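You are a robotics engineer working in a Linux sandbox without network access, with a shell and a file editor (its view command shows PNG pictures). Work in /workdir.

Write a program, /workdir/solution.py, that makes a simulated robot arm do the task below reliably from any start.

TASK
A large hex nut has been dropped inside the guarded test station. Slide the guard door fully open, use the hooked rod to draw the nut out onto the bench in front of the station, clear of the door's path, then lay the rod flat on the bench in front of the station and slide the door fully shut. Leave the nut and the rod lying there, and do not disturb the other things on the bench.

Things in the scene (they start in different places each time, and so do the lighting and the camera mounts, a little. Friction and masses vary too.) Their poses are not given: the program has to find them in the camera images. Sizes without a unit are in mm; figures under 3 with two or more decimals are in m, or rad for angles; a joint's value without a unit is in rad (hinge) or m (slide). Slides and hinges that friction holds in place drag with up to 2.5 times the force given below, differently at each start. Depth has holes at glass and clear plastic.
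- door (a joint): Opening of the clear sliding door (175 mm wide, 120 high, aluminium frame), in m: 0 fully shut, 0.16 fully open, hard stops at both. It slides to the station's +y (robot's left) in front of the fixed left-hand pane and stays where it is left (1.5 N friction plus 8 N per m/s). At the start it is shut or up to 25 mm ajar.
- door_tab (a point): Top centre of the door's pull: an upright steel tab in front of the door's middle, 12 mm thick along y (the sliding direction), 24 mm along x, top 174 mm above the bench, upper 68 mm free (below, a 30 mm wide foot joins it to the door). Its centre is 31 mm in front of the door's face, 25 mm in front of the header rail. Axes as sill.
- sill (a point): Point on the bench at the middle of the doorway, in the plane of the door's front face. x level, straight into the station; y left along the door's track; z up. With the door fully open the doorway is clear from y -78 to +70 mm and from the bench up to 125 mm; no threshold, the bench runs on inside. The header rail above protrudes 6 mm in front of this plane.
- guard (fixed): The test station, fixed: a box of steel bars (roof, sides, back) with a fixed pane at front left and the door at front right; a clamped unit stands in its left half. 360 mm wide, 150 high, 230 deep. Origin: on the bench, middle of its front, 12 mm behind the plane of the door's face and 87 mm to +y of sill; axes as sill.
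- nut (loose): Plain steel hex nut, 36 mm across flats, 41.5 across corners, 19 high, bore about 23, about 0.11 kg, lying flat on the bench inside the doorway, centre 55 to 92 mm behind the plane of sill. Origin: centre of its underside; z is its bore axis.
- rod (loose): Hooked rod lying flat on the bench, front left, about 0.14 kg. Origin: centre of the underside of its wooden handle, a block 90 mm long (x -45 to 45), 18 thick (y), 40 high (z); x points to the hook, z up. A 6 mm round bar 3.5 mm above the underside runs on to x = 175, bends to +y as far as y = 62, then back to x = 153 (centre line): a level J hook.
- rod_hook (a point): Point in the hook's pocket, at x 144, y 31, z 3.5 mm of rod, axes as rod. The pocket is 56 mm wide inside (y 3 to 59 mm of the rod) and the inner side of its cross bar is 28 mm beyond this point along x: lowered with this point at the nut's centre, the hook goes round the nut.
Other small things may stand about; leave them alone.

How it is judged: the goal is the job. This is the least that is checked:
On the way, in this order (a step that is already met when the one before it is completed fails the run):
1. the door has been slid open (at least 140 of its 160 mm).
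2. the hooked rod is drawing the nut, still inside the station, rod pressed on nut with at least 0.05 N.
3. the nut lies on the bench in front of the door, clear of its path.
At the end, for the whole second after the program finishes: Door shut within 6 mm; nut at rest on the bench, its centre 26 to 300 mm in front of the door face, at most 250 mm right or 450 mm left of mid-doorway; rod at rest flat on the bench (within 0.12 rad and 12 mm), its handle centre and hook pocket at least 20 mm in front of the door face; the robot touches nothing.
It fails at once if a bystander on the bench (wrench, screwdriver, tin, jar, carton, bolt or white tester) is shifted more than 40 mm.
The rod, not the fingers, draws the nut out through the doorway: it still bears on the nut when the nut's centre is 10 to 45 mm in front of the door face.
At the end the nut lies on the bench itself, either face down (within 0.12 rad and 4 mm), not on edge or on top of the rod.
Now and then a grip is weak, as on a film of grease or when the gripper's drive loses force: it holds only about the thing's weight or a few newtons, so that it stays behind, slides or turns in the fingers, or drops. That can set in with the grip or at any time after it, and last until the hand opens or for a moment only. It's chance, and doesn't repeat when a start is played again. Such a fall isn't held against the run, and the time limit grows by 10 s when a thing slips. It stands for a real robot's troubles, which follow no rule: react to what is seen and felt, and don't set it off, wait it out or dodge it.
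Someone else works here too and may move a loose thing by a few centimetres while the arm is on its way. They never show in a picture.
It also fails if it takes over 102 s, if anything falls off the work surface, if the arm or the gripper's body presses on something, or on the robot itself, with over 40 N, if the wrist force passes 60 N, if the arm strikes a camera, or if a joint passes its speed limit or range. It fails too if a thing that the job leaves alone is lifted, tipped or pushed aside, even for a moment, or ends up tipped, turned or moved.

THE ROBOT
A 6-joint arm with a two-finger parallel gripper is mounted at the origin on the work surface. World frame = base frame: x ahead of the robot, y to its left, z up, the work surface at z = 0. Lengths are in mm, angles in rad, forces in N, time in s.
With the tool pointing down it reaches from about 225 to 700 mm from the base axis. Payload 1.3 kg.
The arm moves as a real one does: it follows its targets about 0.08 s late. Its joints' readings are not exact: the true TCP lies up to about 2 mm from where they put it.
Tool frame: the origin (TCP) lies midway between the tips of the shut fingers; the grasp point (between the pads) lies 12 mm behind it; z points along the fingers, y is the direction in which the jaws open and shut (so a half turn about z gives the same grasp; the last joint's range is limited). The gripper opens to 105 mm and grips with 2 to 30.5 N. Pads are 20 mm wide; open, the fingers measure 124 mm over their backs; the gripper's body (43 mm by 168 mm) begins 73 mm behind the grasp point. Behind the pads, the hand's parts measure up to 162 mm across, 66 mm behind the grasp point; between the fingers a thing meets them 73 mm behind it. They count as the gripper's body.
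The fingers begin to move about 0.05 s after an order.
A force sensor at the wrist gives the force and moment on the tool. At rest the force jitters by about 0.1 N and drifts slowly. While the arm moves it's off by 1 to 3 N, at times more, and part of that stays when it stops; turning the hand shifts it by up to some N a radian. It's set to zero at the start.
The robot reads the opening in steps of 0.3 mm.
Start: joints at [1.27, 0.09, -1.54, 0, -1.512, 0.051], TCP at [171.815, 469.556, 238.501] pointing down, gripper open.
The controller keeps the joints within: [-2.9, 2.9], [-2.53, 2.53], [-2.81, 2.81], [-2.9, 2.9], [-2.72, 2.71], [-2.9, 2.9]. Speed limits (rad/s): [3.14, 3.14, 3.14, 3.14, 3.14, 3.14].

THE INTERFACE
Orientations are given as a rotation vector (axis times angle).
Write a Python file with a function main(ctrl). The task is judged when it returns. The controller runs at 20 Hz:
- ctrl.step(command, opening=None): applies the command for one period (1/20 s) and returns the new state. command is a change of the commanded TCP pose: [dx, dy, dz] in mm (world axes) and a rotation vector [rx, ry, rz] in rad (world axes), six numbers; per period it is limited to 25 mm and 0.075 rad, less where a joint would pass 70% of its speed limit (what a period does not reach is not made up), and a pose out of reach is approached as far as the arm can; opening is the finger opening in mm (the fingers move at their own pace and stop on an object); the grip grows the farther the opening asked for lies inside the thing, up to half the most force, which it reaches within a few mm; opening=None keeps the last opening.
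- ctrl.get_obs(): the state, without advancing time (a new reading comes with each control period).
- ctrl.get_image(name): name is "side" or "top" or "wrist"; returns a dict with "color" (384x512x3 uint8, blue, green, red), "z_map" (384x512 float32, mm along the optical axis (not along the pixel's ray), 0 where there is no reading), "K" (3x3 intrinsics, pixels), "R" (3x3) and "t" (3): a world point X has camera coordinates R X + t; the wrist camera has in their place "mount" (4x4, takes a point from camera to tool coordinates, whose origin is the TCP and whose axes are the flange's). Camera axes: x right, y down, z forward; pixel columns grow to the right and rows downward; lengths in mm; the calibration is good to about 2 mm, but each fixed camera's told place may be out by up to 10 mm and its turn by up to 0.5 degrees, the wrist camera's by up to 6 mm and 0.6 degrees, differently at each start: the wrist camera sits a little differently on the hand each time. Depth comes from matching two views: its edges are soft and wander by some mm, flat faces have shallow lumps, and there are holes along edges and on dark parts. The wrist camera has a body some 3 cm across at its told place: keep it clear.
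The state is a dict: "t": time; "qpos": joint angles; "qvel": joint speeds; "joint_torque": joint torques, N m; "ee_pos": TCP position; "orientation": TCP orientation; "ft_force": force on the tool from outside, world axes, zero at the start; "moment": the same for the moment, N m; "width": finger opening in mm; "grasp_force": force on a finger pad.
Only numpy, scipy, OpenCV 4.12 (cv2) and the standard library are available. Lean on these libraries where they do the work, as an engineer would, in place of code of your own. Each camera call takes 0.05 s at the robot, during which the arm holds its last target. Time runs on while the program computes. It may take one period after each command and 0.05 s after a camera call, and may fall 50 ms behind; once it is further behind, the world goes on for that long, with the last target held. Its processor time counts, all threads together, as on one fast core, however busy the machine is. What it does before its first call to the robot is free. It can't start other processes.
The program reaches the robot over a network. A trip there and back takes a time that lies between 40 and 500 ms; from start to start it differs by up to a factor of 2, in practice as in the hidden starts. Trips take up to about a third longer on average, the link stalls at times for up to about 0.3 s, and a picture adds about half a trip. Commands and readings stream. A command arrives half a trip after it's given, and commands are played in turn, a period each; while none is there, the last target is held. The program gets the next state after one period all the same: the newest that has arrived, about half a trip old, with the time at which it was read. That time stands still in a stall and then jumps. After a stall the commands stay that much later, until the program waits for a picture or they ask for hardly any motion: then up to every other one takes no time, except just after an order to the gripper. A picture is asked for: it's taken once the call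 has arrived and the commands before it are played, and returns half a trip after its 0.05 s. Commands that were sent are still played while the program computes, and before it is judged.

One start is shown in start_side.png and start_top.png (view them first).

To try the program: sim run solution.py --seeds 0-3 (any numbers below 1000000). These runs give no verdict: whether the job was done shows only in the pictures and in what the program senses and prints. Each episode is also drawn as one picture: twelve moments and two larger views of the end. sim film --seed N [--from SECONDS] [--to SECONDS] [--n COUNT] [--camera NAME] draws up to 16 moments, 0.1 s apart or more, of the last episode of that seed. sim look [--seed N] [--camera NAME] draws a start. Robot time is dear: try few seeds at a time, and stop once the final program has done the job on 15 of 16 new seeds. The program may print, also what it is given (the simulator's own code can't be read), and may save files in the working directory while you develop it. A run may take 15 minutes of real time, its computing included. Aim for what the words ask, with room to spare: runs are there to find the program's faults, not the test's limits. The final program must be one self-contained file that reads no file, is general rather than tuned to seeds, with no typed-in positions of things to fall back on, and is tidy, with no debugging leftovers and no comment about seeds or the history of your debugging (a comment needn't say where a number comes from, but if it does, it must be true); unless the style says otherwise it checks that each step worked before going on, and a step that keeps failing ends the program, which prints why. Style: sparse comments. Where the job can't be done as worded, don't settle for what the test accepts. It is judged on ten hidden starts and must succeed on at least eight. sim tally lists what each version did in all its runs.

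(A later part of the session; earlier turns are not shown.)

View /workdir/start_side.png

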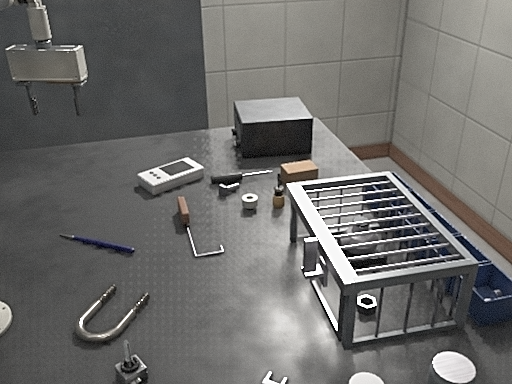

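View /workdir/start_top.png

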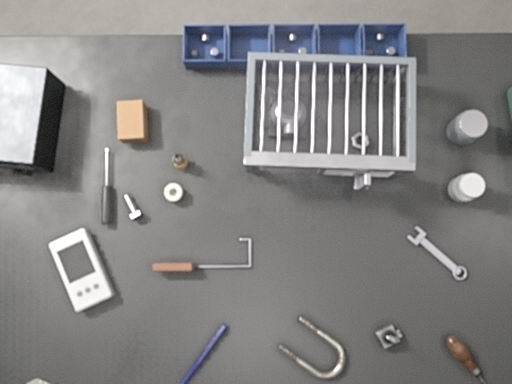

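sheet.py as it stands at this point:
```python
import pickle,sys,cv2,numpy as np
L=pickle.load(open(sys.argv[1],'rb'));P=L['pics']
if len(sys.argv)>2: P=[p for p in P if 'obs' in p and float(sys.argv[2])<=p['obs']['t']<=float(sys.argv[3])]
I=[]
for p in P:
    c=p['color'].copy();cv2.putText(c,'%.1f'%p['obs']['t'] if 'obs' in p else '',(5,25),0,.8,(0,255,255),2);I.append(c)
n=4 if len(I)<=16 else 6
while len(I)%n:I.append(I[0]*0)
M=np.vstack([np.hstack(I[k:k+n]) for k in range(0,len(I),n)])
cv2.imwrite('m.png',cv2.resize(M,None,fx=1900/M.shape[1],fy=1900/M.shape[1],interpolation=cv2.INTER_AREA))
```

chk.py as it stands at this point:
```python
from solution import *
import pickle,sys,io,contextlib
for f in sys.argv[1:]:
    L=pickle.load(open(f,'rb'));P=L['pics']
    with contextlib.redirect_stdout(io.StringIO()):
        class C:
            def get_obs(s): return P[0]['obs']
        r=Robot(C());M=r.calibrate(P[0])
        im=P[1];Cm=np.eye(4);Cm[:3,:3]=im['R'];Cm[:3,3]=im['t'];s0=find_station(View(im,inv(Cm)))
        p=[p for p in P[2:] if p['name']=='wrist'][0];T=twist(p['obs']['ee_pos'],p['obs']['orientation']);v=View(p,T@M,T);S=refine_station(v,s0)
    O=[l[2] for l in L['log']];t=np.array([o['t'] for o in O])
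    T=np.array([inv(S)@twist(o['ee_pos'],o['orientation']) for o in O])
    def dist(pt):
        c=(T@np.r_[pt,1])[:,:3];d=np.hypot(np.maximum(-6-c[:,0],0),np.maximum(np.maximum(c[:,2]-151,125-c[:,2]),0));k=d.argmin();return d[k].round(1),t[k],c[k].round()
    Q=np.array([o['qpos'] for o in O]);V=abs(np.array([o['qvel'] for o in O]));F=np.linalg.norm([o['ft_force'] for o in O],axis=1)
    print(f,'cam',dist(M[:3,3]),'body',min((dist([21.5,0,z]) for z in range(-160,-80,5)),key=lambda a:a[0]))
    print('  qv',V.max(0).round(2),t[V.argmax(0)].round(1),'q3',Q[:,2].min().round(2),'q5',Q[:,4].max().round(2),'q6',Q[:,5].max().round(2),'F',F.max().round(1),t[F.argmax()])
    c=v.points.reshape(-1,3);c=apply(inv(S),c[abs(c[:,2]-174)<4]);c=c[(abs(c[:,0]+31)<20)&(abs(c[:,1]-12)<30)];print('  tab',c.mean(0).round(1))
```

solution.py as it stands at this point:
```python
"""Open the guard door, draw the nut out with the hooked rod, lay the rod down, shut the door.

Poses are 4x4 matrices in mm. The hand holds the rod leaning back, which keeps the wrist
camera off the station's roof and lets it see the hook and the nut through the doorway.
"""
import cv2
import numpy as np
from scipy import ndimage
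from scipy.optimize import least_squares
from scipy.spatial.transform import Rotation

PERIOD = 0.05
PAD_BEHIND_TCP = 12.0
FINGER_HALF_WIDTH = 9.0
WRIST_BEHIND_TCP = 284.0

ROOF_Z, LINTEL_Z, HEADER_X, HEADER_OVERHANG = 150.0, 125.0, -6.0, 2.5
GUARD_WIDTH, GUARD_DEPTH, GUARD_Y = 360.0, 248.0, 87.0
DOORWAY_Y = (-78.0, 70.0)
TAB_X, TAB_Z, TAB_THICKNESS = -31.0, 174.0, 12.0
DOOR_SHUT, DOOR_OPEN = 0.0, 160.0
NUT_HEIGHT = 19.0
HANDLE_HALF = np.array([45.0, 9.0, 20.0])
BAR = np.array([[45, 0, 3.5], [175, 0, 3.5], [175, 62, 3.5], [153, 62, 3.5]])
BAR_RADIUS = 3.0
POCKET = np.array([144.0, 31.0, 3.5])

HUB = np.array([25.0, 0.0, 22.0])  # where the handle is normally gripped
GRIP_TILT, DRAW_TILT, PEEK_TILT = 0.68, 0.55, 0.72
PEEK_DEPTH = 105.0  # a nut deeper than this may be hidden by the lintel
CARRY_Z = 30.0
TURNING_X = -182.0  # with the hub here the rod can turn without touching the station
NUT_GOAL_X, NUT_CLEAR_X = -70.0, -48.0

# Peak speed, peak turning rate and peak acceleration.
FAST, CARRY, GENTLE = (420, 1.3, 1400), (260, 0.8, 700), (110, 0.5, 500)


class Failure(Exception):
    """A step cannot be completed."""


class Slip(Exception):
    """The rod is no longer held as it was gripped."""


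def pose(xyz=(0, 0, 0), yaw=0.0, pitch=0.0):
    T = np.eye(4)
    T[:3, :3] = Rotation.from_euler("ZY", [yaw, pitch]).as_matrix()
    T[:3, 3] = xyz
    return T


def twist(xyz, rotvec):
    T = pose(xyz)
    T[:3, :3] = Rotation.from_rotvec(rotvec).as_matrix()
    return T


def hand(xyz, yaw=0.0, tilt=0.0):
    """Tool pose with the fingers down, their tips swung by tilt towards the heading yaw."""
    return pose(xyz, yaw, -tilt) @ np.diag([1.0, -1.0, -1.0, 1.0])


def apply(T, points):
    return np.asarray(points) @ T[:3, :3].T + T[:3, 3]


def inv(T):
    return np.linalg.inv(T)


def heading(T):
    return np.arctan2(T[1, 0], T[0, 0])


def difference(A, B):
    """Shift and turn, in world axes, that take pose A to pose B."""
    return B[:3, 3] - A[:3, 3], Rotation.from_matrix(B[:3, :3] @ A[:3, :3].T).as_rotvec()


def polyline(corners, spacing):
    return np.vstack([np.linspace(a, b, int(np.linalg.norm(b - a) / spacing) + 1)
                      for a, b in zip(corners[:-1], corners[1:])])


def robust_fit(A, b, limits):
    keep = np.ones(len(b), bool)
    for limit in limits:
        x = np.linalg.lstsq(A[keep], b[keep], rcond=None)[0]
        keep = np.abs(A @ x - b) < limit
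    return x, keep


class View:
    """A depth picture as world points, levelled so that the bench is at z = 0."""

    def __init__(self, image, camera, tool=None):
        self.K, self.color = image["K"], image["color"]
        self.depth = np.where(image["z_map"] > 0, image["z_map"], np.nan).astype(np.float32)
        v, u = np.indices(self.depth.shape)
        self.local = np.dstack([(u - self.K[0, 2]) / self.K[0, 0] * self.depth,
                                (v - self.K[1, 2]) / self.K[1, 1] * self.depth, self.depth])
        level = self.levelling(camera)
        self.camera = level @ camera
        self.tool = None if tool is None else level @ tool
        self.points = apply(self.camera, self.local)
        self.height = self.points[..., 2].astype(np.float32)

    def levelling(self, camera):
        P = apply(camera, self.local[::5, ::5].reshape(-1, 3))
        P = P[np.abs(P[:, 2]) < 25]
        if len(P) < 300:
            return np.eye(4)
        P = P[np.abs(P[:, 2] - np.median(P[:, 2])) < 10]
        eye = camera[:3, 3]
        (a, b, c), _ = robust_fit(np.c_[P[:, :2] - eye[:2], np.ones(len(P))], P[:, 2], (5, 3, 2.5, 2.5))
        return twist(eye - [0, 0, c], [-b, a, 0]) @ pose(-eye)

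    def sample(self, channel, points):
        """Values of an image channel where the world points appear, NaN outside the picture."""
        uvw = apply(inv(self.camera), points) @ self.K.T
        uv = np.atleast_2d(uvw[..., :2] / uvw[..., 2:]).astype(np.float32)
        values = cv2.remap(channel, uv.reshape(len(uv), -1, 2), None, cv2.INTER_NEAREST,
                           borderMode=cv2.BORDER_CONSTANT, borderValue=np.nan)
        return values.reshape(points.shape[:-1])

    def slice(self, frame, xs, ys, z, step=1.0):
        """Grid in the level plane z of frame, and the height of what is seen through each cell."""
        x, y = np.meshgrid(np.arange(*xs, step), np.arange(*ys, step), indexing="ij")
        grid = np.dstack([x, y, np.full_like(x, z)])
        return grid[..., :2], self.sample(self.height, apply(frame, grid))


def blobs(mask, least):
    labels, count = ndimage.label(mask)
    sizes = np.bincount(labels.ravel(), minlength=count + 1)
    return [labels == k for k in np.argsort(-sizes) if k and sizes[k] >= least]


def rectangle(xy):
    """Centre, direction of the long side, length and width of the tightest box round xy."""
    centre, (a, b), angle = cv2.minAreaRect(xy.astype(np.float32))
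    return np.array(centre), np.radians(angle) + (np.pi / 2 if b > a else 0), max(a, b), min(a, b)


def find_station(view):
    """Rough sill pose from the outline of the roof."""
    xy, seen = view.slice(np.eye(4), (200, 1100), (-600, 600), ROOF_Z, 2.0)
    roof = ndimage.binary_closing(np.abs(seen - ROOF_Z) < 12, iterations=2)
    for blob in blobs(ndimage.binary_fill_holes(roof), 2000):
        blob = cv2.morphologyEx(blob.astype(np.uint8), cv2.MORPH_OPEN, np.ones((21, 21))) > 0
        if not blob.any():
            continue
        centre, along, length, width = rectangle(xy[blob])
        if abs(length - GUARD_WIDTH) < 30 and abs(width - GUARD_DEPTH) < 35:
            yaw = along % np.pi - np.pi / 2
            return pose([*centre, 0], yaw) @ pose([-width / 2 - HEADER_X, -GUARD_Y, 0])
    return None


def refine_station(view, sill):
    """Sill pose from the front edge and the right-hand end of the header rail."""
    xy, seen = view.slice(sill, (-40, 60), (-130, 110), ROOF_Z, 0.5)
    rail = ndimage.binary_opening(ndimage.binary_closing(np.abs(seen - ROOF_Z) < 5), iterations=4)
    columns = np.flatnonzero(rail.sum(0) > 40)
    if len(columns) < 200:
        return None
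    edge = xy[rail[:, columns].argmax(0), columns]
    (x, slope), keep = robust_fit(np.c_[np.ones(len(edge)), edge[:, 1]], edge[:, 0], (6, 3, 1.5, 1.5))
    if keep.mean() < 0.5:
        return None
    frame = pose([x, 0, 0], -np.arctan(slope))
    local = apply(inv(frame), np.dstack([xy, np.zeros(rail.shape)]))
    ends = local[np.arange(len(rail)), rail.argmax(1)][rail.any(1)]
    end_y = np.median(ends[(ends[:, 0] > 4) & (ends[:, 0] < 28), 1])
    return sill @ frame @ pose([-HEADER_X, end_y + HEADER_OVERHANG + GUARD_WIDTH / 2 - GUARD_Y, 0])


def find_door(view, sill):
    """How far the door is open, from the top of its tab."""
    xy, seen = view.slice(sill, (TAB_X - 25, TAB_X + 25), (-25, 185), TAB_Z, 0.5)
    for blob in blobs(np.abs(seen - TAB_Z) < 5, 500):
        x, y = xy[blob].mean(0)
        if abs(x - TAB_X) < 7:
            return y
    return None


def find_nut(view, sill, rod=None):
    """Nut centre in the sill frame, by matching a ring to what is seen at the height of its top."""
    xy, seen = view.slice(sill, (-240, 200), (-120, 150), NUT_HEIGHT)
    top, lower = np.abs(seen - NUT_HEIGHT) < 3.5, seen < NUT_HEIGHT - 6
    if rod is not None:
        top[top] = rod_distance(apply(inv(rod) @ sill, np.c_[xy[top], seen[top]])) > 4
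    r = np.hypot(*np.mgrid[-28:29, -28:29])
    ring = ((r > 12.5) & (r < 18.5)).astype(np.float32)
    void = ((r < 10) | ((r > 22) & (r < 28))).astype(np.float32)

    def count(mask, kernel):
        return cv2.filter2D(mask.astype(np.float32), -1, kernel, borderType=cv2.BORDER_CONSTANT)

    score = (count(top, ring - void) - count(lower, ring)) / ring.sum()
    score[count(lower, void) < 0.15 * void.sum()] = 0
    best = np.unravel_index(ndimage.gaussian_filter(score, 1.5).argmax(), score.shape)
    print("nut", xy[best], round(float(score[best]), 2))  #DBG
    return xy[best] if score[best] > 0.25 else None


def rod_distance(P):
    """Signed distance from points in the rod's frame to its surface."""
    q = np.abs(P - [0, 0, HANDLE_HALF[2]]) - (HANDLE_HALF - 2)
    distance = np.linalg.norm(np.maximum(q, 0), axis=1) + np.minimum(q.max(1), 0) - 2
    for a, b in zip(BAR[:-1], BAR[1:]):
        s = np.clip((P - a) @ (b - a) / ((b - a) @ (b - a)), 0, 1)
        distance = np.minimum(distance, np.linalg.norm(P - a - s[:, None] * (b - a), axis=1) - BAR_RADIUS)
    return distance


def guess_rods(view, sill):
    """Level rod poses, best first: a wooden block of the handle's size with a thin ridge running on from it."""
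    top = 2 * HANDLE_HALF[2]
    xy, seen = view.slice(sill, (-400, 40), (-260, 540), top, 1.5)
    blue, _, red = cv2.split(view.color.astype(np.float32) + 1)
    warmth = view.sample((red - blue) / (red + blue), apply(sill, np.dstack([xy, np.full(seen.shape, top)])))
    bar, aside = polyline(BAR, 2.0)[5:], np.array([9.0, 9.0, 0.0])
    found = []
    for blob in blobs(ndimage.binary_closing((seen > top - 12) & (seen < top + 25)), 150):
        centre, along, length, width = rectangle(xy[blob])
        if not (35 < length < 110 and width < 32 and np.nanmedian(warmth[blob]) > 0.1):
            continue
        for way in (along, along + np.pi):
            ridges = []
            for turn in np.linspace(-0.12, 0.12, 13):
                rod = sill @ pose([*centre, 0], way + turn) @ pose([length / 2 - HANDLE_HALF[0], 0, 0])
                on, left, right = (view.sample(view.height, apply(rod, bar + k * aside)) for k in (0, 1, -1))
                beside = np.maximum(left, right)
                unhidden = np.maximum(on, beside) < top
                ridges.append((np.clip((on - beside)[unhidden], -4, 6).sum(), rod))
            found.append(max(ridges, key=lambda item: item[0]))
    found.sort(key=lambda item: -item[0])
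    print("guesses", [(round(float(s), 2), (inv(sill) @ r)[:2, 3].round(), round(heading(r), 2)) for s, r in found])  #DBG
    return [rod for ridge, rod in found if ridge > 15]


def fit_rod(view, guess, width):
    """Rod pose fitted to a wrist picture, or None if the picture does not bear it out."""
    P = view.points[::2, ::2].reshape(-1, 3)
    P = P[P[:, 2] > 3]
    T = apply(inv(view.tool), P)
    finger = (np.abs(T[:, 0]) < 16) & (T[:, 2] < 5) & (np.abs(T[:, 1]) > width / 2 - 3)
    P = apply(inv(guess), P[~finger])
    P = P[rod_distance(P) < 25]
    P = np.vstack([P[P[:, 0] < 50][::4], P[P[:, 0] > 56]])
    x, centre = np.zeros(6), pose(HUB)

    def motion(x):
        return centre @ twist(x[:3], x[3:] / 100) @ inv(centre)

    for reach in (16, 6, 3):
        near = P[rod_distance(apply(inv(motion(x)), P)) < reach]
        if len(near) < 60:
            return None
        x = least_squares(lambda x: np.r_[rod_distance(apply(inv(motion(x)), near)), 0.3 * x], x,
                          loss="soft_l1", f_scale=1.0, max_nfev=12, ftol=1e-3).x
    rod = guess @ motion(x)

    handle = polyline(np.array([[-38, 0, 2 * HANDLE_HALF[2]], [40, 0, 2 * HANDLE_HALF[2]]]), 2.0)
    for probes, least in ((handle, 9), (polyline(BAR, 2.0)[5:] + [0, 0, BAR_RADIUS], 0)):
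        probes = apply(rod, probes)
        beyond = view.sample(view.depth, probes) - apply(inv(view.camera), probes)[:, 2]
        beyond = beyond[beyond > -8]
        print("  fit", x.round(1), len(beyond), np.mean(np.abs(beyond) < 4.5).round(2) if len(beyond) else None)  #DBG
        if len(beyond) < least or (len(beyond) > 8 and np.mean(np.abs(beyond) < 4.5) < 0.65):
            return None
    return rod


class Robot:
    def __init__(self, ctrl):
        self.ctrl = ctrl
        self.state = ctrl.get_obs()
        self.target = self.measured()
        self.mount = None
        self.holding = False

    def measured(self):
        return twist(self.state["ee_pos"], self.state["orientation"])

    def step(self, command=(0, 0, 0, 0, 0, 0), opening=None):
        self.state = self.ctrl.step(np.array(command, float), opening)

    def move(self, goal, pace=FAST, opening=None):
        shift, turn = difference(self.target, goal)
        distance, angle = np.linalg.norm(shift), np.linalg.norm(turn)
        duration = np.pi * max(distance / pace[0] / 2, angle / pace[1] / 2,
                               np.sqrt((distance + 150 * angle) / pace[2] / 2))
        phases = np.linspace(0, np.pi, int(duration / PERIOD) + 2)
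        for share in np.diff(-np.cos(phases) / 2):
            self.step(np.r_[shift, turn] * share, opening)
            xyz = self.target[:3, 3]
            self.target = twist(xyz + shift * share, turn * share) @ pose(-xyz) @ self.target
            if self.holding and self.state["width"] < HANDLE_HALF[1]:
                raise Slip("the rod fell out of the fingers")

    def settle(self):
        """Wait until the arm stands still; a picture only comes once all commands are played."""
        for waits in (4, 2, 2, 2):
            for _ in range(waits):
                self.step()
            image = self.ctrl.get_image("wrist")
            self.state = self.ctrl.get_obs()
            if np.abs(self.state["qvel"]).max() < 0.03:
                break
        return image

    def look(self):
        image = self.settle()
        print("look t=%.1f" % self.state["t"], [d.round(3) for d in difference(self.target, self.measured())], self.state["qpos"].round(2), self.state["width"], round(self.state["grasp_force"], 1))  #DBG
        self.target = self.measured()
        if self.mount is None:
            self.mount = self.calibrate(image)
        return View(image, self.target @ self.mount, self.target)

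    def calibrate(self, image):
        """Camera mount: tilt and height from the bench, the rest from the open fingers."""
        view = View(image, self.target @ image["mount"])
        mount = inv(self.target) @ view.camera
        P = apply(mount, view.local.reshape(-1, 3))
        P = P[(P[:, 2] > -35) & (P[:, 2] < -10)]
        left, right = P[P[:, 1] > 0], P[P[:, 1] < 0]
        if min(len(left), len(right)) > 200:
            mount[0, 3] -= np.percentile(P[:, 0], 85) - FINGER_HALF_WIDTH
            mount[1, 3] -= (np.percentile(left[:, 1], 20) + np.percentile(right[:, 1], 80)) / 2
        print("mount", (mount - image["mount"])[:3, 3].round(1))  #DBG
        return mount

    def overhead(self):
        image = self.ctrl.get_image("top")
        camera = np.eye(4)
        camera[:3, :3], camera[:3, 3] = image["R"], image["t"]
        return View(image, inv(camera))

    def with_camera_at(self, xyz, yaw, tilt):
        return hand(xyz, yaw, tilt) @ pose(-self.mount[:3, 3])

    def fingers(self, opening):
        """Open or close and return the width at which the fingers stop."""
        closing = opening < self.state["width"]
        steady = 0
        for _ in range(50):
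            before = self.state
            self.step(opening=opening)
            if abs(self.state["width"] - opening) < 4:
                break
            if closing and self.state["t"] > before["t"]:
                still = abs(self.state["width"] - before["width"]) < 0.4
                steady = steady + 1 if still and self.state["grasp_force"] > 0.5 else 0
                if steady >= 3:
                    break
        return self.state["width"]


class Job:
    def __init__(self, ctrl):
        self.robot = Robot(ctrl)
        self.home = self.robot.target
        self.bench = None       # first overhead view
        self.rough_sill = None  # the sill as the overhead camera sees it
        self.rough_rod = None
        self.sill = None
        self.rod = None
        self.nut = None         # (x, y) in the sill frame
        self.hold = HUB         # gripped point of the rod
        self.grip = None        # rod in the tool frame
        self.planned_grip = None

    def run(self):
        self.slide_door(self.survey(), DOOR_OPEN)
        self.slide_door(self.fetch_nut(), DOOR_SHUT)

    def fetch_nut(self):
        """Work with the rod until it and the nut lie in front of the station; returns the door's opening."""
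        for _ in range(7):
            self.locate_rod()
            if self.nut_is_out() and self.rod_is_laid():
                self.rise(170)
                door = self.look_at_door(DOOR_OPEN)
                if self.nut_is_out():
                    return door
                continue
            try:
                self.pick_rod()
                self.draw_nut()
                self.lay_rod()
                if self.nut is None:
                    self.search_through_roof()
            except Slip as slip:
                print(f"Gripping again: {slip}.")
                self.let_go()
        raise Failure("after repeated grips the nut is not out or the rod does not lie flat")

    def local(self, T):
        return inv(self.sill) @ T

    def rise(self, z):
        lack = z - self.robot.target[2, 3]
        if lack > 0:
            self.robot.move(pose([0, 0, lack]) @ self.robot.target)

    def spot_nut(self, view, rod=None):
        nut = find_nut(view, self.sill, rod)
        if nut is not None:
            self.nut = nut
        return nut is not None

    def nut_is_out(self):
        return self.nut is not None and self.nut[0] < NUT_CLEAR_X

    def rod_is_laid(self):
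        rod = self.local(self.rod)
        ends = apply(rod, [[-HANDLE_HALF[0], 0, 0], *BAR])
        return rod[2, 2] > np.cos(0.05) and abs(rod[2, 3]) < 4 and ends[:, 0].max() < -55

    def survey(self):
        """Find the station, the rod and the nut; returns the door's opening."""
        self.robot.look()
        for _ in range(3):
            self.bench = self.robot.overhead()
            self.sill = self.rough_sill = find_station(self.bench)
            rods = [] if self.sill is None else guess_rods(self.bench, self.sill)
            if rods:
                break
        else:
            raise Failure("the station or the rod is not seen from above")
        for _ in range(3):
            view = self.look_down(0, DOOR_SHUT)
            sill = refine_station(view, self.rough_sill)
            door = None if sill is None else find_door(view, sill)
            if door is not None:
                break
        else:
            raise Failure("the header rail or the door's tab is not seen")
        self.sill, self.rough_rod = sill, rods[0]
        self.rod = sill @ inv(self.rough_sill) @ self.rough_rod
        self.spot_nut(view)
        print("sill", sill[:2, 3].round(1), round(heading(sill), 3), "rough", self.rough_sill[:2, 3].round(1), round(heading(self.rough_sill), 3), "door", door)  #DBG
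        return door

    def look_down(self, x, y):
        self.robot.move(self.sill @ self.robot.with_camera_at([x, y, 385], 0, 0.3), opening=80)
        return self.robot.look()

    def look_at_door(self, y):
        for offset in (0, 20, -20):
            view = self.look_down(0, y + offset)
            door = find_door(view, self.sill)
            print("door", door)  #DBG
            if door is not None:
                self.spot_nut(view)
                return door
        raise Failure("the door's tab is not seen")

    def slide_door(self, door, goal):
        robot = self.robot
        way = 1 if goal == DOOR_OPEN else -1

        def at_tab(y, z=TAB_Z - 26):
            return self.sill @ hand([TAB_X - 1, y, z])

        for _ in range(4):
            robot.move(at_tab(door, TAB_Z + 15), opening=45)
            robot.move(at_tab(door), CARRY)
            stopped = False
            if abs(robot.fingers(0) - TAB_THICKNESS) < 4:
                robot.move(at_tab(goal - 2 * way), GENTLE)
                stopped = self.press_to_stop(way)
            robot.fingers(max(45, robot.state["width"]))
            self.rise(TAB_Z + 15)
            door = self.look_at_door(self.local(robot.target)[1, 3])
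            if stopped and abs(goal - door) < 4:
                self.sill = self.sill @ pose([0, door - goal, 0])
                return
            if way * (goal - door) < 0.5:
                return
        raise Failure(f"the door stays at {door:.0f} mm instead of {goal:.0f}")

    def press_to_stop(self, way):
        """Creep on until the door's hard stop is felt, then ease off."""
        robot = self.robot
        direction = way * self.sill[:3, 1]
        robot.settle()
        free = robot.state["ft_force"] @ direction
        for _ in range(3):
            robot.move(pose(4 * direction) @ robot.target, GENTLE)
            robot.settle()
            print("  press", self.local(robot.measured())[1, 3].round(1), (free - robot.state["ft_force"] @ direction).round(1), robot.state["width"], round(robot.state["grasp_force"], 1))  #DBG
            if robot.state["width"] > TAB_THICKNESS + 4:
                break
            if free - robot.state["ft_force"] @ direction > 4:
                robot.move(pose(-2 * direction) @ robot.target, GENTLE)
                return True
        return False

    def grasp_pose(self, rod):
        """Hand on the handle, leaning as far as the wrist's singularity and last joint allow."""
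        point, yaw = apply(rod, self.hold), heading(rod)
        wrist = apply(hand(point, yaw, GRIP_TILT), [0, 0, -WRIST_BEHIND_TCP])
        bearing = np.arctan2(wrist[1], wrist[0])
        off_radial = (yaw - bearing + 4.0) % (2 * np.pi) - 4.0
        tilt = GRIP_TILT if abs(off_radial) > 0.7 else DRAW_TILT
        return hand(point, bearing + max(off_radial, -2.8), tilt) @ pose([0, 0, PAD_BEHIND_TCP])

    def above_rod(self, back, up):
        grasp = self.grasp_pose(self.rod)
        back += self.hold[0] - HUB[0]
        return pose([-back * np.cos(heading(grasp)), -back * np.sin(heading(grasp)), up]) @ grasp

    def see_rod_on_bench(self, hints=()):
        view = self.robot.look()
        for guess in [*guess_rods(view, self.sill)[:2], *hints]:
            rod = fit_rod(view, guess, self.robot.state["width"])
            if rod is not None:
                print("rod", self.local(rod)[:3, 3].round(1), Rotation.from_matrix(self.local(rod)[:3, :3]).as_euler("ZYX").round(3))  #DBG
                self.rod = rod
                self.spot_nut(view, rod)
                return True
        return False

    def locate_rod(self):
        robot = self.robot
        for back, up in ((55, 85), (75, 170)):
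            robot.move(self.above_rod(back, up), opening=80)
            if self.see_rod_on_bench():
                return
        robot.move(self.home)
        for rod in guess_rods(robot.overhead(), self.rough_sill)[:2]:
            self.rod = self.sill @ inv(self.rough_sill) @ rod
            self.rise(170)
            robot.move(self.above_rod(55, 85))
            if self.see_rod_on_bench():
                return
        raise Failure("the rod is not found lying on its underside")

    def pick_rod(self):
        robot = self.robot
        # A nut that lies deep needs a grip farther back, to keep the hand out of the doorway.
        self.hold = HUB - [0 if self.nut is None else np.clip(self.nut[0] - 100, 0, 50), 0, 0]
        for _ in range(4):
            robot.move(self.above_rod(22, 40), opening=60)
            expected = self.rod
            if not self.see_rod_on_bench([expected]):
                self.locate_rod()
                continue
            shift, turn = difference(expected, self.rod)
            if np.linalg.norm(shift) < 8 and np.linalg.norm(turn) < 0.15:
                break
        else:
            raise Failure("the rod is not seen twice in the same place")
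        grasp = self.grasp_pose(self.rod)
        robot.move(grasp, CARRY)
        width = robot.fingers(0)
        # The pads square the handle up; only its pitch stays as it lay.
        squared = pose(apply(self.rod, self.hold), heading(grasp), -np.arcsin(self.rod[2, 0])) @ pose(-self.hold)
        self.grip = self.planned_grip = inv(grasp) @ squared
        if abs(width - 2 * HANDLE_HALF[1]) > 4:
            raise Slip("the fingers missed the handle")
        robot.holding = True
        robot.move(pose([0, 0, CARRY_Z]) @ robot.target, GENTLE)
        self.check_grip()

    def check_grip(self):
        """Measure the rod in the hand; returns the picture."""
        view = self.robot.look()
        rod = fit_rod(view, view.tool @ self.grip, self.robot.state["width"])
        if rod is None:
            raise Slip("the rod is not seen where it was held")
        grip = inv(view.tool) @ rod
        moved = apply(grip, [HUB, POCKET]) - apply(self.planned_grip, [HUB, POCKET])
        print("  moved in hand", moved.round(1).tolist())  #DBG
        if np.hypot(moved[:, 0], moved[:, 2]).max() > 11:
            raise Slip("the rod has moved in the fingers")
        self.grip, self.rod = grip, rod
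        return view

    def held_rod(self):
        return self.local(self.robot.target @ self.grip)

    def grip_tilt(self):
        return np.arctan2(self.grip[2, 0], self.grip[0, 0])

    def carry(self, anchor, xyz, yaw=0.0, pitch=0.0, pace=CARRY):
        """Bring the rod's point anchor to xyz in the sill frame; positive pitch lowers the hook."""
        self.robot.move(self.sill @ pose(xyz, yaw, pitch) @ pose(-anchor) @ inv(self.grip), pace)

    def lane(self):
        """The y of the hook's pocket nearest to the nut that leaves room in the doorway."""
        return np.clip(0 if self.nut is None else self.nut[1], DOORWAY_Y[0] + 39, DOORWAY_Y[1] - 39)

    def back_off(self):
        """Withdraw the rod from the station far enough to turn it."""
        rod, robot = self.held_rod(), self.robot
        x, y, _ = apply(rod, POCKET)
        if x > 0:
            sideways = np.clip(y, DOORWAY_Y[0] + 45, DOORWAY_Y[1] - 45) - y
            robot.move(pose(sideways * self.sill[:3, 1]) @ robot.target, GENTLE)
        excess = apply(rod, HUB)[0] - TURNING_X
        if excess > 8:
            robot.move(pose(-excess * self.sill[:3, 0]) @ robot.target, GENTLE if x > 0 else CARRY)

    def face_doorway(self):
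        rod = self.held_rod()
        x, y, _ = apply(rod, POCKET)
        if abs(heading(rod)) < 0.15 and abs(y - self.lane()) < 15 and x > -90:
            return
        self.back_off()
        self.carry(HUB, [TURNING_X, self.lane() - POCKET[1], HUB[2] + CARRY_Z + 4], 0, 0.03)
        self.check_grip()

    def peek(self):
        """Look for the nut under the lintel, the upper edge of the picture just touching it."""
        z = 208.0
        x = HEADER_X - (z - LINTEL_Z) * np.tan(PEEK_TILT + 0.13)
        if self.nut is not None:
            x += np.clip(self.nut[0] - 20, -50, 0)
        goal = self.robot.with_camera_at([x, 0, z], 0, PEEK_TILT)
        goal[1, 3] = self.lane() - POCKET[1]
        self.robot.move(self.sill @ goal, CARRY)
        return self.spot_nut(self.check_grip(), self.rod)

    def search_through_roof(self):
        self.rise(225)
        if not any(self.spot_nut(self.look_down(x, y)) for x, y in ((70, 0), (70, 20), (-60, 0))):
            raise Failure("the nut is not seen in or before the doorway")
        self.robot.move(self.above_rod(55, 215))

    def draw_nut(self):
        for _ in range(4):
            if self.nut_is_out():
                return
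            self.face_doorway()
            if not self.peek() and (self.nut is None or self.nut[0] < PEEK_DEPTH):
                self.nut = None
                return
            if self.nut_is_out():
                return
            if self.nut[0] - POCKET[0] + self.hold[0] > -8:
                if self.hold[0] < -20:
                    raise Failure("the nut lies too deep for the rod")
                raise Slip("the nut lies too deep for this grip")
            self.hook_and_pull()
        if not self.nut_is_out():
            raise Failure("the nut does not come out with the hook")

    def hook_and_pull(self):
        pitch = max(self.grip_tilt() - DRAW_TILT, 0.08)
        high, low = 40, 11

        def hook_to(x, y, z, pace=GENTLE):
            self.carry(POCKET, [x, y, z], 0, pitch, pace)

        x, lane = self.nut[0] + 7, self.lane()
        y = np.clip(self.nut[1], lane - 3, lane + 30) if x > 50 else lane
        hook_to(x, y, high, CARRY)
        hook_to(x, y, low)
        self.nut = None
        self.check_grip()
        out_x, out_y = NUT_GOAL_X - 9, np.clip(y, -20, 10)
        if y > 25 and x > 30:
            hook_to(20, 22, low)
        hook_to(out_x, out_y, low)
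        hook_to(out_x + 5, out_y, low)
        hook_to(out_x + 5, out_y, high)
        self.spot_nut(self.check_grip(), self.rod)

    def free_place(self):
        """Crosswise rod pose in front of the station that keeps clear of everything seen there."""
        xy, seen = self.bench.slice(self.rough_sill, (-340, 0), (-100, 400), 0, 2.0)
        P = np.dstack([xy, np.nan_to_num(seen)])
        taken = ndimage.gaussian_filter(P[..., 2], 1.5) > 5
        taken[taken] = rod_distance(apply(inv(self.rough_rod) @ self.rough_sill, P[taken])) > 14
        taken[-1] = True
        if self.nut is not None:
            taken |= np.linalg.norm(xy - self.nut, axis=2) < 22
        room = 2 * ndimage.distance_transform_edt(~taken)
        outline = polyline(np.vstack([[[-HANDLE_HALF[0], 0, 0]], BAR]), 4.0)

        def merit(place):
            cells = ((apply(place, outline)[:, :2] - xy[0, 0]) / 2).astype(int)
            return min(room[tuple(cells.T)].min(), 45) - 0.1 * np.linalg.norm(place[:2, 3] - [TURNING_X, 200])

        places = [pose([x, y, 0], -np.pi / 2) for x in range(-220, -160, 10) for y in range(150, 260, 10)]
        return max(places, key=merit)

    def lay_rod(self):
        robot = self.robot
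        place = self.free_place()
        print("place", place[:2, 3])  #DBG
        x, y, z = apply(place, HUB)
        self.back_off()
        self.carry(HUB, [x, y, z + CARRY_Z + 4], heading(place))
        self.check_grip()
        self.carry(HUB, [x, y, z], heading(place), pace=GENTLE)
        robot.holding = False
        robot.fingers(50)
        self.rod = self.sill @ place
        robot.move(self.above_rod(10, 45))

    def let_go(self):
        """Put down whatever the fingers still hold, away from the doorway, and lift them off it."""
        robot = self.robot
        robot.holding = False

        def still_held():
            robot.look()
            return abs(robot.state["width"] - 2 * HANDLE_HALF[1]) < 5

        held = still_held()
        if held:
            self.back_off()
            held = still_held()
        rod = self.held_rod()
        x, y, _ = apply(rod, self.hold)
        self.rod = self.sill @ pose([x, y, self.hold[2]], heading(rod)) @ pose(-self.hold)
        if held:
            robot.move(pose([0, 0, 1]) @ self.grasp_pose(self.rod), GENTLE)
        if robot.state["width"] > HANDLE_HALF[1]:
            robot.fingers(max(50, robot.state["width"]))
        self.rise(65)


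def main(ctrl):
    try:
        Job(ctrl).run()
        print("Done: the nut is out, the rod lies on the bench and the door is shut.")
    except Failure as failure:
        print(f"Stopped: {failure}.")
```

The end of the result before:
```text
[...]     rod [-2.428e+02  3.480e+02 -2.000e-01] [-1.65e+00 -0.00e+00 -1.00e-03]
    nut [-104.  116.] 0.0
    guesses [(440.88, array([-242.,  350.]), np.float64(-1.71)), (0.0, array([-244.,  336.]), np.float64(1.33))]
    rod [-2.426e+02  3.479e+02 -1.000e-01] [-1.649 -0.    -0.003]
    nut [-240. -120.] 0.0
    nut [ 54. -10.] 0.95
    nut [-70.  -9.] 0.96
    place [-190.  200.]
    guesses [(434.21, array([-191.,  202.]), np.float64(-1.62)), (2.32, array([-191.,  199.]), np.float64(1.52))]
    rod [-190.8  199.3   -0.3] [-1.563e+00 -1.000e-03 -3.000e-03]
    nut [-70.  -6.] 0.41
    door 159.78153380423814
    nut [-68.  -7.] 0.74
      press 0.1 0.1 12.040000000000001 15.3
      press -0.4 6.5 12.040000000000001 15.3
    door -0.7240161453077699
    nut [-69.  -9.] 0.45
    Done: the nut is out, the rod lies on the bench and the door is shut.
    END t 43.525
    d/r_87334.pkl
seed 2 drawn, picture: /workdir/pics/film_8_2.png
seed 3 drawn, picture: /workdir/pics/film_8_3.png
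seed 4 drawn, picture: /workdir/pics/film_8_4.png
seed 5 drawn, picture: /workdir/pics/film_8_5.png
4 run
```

```bash
cd /workdir; sed -n '/^seed 4: ran/,/^seed 5: ran/p' o.txt | sed -n '22,75p'; python3 sheet.py d/r_101727.pkl 17 42; python3 chk.py d/r_101727.pkl
```

View /workdir/m.png

```text
    guesses [(468.6, array([-230.,  404.]), np.float64(-1.41)), (0.0, array([-228.,  389.]), np.float64(1.61))]
      fit [ 1.4  0.2 -0.1  0.3 -0.1  0.6] 36 1.0
      fit [ 1.4  0.2 -0.1  0.3 -0.1  0.6] 102 1.0
    rod [-2.299e+02  4.028e+02 -1.000e-01] [-1.346e+00 -1.000e-03  3.000e-03]
    nut [-240. -120.] 0.0
    look t=16.7 [array([-0.089,  0.431,  0.758]), array([ 0.001, -0.001,  0.001])] [ 0.89  0.63 -1.47 -0.49 -1.53  2.44] 18.06 15.2
      fit [-0.2 -0.1 -1.3 -0.4  0.4  0.6] 25 1.0
      fit [-0.2 -0.1 -1.3 -0.4  0.4  0.6] 102 0.95
      moved in hand [[-1.0, 0.1, 0.9], [-1.5, -0.5, 1.2]]
    look t=19.9 [array([-1.514, 10.539, -0.295]), array([-0.001,  0.002, -0.034])] [-0.18 -0.3  -2.45  0.17 -0.34 -0.23] 18.06 15.2
      fit [-0.2  0.2  0.1 -0.3  0.1 -0. ] 24 1.0
      fit [-0.2  0.2  0.1 -0.3  0.1 -0. ] 103 0.99
      moved in hand [[-1.1, -0.0, 0.6], [-1.8, -0.6, 1.1]]
    look t=21.3 [array([ 0.482,  0.045, -0.761]), array([ 0.001,  0.002, -0.   ])] [-0.2   0.08 -2.13  0.42 -0.24 -0.52] 18.06 15.2
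      fit [ 0.2 -0.3 -0.1  0.2 -0.1  0.3] 25 1.0
      fit [ 0.2 -0.3 -0.1  0.2 -0.1  0.3] 104 0.89
      moved in hand [[-1.0, 0.3, 0.9], [-1.6, -0.6, 1.1]]
    nut [88. 15.] 0.65
    look t=23.1 [array([ 0.007, -0.109, -0.019]), array([-0., -0., -0.])] [-0.17  0.27 -1.88  0.14 -0.45 -0.21] 18.06 15.2
      fit [12.  -0.7  0.   0.4  0.2  2.4] 30 0.87
      fit [12.  -0.7  0.   0.4  0.2  2.4] 0 None
      moved in hand [[8.4, 0.9, 8.4], [7.0, -2.9, 8.3]]
    Gripping again: the rod has moved in the fingers.
    look t=23.5 [array([-0.022,  0.024, -0.037]), array([0., 0., 0.])] [-0.17  0.27 -1.88  0.14 -0.45 -0.21] 18.06 15.2
    look t=26.4 [array([ 0.139, -0.058,  0.603]), array([-0.   , -0.001, -0.   ])] [-0.23 -0.21 -2.36  0.21 -0.45 -0.33] 18.06 15.2
    look t=28.6 [array([0.475, 0.159, 0.419]), array([ 0.   , -0.001,  0.   ])] [-0.27 -0.56 -2.47  0.17 -0.7  -0.32] 80.066 0.0
    guesses [(299.0, array([-210.,  -15.]), np.float64(-0.06)), (-0.47, array([-207.,  -15.]), np.float64(2.99))]
      fit [-2.9 -0.4 -0.1  7.8 -0.1 -0.1] 40 1.0
      fit [-2.9 -0.4 -0.1  7.8 -0.1 -0.1] 87 0.8
    rod [-2.124e+02 -1.340e+01 -1.000e-01] [-0.001 -0.001  0.078]
    nut [-58.  22.] 0.98
    look t=29.6 [array([-1.352, -0.629, -0.807]), array([-0.   ,  0.002, -0.001])] [-0.25 -0.35 -2.44  0.2  -0.52 -0.34] 59.899 0.0
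    guesses [(271.16, array([-209.,  -15.]), np.float64(-0.04)), (0.0, array([-204.,  -15.]), np.float64(2.97))]
      fit [-8.1 -0.6 -0.1  7.4 -0.2 -2. ] 36 1.0
      fit [-8.1 -0.6 -0.1  7.4 -0.2 -2. ] 68 0.81
    rod [-217.6  -13.5   -0. ] [ 0.    -0.001  0.074]
    nut [-58.  21.] 0.59
    look t=31.8 [array([1.069, 0.469, 0.788]), array([ 0.   , -0.002,  0.001])] [-0.24 -0.26 -2.39  0.21 -0.47 -0.34] 18.06 15.2
      fit [  0.9   0.1   0.4 -36.3   0.3   6.8] 24 1.0
      fit [  0.9   0.1   0.4 -36.3   0.3   6.8] 76 0.58
    Gripping again: the rod is not seen where it was held.
    look t=32.3 [array([ 0.002, -0.002,  0.002]), array([-0., -0.,  0.])] [-0.24 -0.26 -2.39  0.21 -0.47 -0.34] 18.06 15.2
    look t=32.7 [array([-0.002, -0.003,  0.001]), array([ 0.,  0., -0.])] [-0.24 -0.26 -2.39  0.21 -0.47 -0.34] 18.06 15.2
    look t=35.1 [array([0.911, 0.192, 1.36 ]), array([-0.   , -0.002,  0.   ])] [-0.27 -0.6  -2.49  0.17 -0.72 -0.32] 80.066 0.0
    guesses [(266.75, array([-211.,  -13.]), np.float64(-0.04)), (0.94, array([-208.,  -13.]), np.float64(2.99))]
      fit [-3.7 -0.6 -0.1  6.8 -0.2 -1.5] 40 1.0
      fit [-3.7 -0.6 -0.1  6.8 -0.2 -1.5] 88 0.77
    rod [-2.146e+02 -1.180e+01 -1.000e-01] [ 0.005 -0.001  0.068]
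    nut [-60.  22.] 0.83
    look t=36.1 [array([-2.221, -0.52 , -2.903]), array([ 0.001,  0.006, -0.001])] [-0.25 -0.35 -2.44  0.2  -0.52 -0.34] 59.899 0.0
    guesses [(244.65, array([-209.,  -13.]), np.float64(-0.04)), (0.0, array([-207.,  -13.]), np.float64(2.97))]
      fit [-0.1  0.4 -0.1 -0.3 -0.  -0.8] 40 1.0
      fit [-0.1  0.4 -0.1 -0.3 -0.  -0.8] 57 0.98
    rod [-2.096e+02 -1.280e+01 -1.000e-01] [ 0.012 -0.    -0.003]
d/r_101727.pkl cam (np.float64(55.7), np.float64(23.9), array([-27., -10., 203.])) body (np.float64(32.3), np.float64(22.55), array([-38., -16., 138.]))
  qv [1.02 0.9  0.86 1.57 0.94 2.22] [ 2.2 34.7 18.  19.2 18.6 12.3] q3 -2.54 q5 -0.24 q6 2.46 F 16.1 50.925
  tab [-31.6   6.8 173.8]
```

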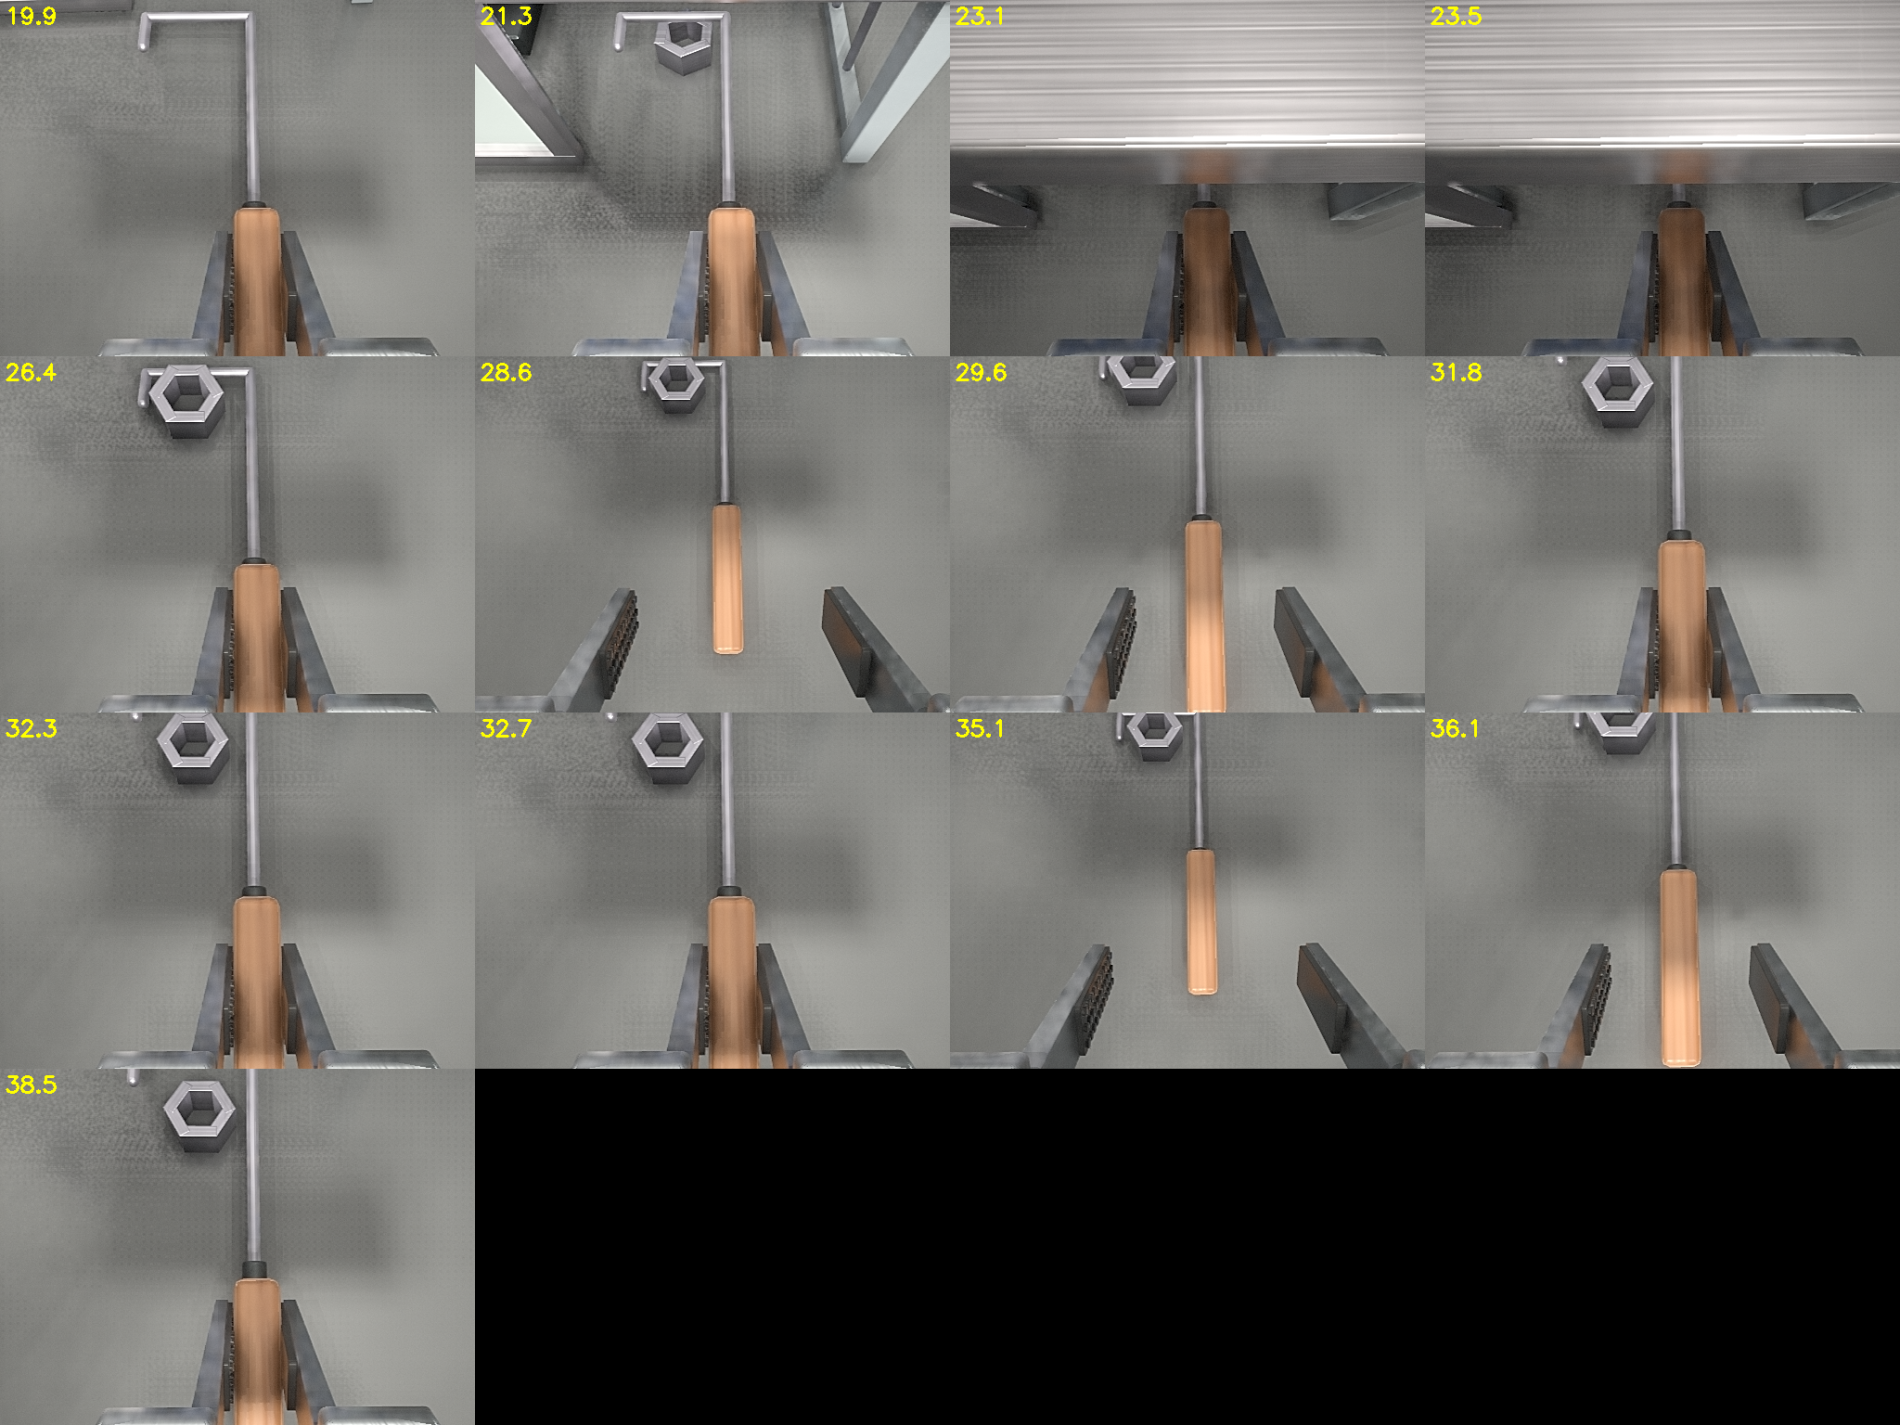

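```bash
cd /workdir; python3 - <<'E'
s=open('solution.py').read()
def rep(a,b,n=1):
    global s
    assert s.count(a)>=1,a
    s=s.replace(a,b)
a=s.index("    P = P[rod_distance(P) < 25]");b=s.index("    rod = guess @ motion(x)")
s=s[:a]+'''    P = P[rod_distance(P) < 30]
    wood, steel = P[(P[:, 0] < 58) & (P[:, 2] > 14)][::3], P[P[:, 0] > 58]
    x, prior = np.zeros(6), np.array([0.2, 0.2, 0.2, 2.0, 0.3, 0.3])

    def motion(x):
        return twist(HUB + x[:3], x[3:] / 100) @ pose(-HUB)

    # The handle is fitted alone first, so that a nut beside the bar cannot pull the fit away.
    for wood_reach, steel_reach in ((14, -np.inf), (4, -np.inf), (3, 4), (3, 2)):
        W, S = apply(inv(motion(x)), wood), apply(inv(motion(x)), steel)
        on_handle = rod_distance(W) < wood_reach
        on_top = (np.abs(W[:, 2] - 2 * HANDLE_HALF[2]) < wood_reach) & (np.abs(W[:, 1]) < HANDLE_HALF[1])
        if on_top.sum() < 40:
            return None
        near = np.vstack([wood[on_handle], steel[rod_distance(S) < steel_reach]])
        front = wood[on_top][np.argsort(W[on_top, 0])[int(0.985 * on_top.sum())]]

        def residuals(x):
            back = inv(motion(x))
            front_error = apply(back, front)[0] - (HANDLE_HALF[0] - 1.5)
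            return np.r_[rod_distance(apply(back, near)), np.full(15, front_error), prior * x]

        x = least_squares(residuals, x, loss="soft_l1", max_nfev=10, ftol=3e-3).x
'''+s[b:]
rep("for probes, least in ((handle, 9), (polyline(BAR, 2.0)[5:] + [0, 0, BAR_RADIUS], 0)):","for probes, least in ((handle, 9), (polyline(BAR, 2.0)[5:] + [0, 0, BAR_RADIUS], 0)):")
rep("(-400, 40), (-260, 540)","(-360, 40), (-140, 540)")
rep("""        self.nut = None
        self.check_grip()
""","""        self.nut = None
""")
rep("(260, 0.8, 700)","(260, 0.68, 700)")
rep("(420, 1.3, 1400)","(400, 1.1, 1400)")
rep("@ direction > 4:","@ direction > 5.5:")
open('solution.py','w').write(s)
E
cat > off2.py <<'E'
from solution import *
import solution,pickle,sys,io,contextlib,time
rng=np.random.default_rng(0)
np.set_printoptions(suppress=True,precision=1,linewidth=200)
def q(f,*a):
    with contextlib.redirect_stdout(io.StringIO()): return f(*a)
for f in sys.argv[1:]:
    L=pickle.load(open(f,'rb'));P=L['pics']
    class C:
        def get_obs(s): return P[0]['obs']
    r=Robot(C());M=q(r.calibrate,P[0])
    im=P[1];Cm=np.eye(4);Cm[:3,:3]=im['R'];Cm[:3,3]=im['t'];s0=find_station(View(im,inv(Cm)))
    def V(p):
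        T=twist(p['obs']['ee_pos'],p['obs']['orientation']);return View(p,T@M,T)
    S=refine_station(V(P[2]),s0);print(f)
    G=None
    for p in P[3:]:
        if p['name']!='wrist':continue
        w=p['obs']['width'];v=V(p)
        if abs(w-18)<2:
            if G is None: G=inv(v.tool)@q(guess_rods,v,S)[0] if 0 else inv(hand(HUB,0,tilt)@pose([0,0,12]))
            t=time.time();out=[]
            for e in (np.eye(4),pose(HUB+[5,0,3],0,.05)@pose(-HUB),pose(HUB+[-5,0,-3],0,-.05)@pose(-HUB)):
                R=q(fit_rod,v,v.tool@G@e,w)
                out.append(None if R is None else (apply(inv(G)@inv(v.tool)@R,POCKET)-POCKET))
            print(' held %.1f'%p['obs']['t'],*out,round((time.time()-t)/3,3))
        elif p['obs']['ee_pos'][2]<200:
            G=None;tilt=np.arccos(-v.tool[2,2])
            for g in q(guess_rods,v,S):
                R=q(fit_rod,v,g,w)
                print(' bench %.1f'%p['obs']['t'],None if R is None else ((inv(S)@R)[:3,3],100*Rotation.from_matrix((inv(S)@R)[:3,:3]).as_euler('ZYX')))
E
python3 off2.py d/r_101727.pkl d/r_87334.pkl d/r_121300.pkl
```

```text
d/r_101727.pkl
 bench 13.5 (array([-230. ,  403.8,   -0.1]), array([-134.6,    0.1,   -0. ]))
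 bench 14.5 (array([-230.1,  403.3,   -0.1]), array([-134.5,   -0. ,    0.2]))
 held 16.7 [-0.5  0.4 -1.3] [-0.5  0.4 -1.3] [-0.5  0.5 -1.3] 0.087
 held 19.9 [-0.7  0.5 -1.3] [-0.7  0.5 -1.3] [-0.7  0.5 -1.3] 0.081
 held 21.3 [-0.6  0.6 -1.3] [-0.6  0.6 -1.3] [-0.6  0.6 -1.3] 0.087
 held 23.1 [-2.5  2.8 -1.3] [-1.7  1.6 -1.2] [-2.1  2.4 -1.1] 0.072
 held 23.5 [-2.1  1.5 -1.2] [-1.8  1.1 -1.3] [-1.6  0.4 -0.7] 0.071
 held 26.4 [-0.6  0.6 -1.2] [-0.6  0.6 -1.2] [-0.5  0.6 -1.2] 0.078
 bench 28.6 (array([-208.4,  -14.4,   -0.1]), array([0.8, 0. , 0.1]))
 bench 29.6 (array([-208.9,  -14.6,   -0.2]), array([ 1. , -0.1,  0.3]))
 held 31.8 [ 8.8  0.5 -0.2] [ 8.8  0.6 -0.1] [ 7.7  0.5 -0.3] 0.069
 held 32.3 [ 8.3  0.6 -0.2] [ 8.6  0.6 -0.2] [ 7.8  0.6 -0.3] 0.066
 held 32.7 [8.5 0.9 0.1] [ 8.4  0.8 -0. ] [7.6 0.9 0.1] 0.076
 bench 35.1 (array([-210.6,  -12.7,   -0.2]), array([ 1.3, -0. , -0.1]))
 bench 36.1 (array([-209.1,  -12.8,   -0.1]), array([ 1.6, -0. ,  0.1]))
 held 38.5 [0.5 0.4 3. ] [0.5 0.4 3. ] [0.4 0.5 3. ] 0.078
 held 42.2 [0.6 0.4 3.1] [0.5 0.5 3.1] [0.5 0.4 3.1] 0.08
 bench 44.6 (array([-188.2,  200.5,   -0.2]), array([-157.4,   -0.1,   -0.2]))
d/r_87334.pkl
 bench 13.4 (array([-242.6,  348.6,   -0.2]), array([-165.1,   -0. ,   -0.1]))
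 bench 14.4 (array([-242. ,  348.6,   -0.2]), array([-165.4,   -0.1,   -0.4]))
 held 16.6 [-1.1 -0.6 -2.3] [-1.  -0.6 -2.3] [-1.1 -0.6 -2.3] 0.082
 held 20.4 [-1.2 -0.7 -2.2] [-1.1 -0.7 -2.2] [-1.1 -0.7 -2.2] 0.078
 held 21.8 [-1.1 -0.6 -2.2] [-1.1 -0.6 -2.2] [-1.1 -0.6 -2.2] 0.086
 held 23.5 [-1.8 -0.9 -2.3] [-1.9 -0.8 -2.2] [-1.9 -0.9 -2.3] 0.085
 held 26.8 [-1.1 -0.7 -2.2] [-1.1 -0.7 -2.2] [-1.1 -0.7 -2.2] 0.079
 held 30.4 [-1.2 -0.8 -2.2] [-1.2 -0.7 -2.2] [-1.2 -0.7 -2.2] 0.081
 bench 32.8 (array([-190.3,  200.1,   -0.3]), array([-156.7,   -0.1,   -0.3]))
d/r_121300.pkl
 bench 13.7 (array([-205.7,  379.8,   -0.2]), array([-165.,   -0.,   -0.]))
 bench 14.8 (array([-206. ,  379.7,   -0.3]), array([-164.7,   -0.1,    0. ]))
 held 17.2 [-1.2 -0.1 -2.3] [-1.2 -0.1 -2.4] [-1.2 -0.1 -2.3] 0.089
 held 20.9 [-1.2 -0.3 -2.4] [-1.2 -0.3 -2.4] [-1.2 -0.3 -2.4] 0.082
 held 22.4 [-1.1 -0.2 -2.3] [-1.1 -0.2 -2.3] [-1.1 -0.2 -2.3] 0.089
 held 24.2 [-2.7  1.6 -2.1] [-1.3 -0.4 -2.4] [-1.3 -0.3 -2.3] 0.074
 held 27.8 [-1.1 -0.2 -2.3] [-1.  -0.2 -2.3] [-1.  -0.2 -2.3] 0.079
 held 31.6 [-1.1 -0.3 -2.4] [-1.2 -0.3 -2.4] [-1.1 -0.3 -2.3] 0.091
 bench 34.1 (array([-200.5,  200.7,   -0.2]), array([-156.1,   -0. ,    0.1]))
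```

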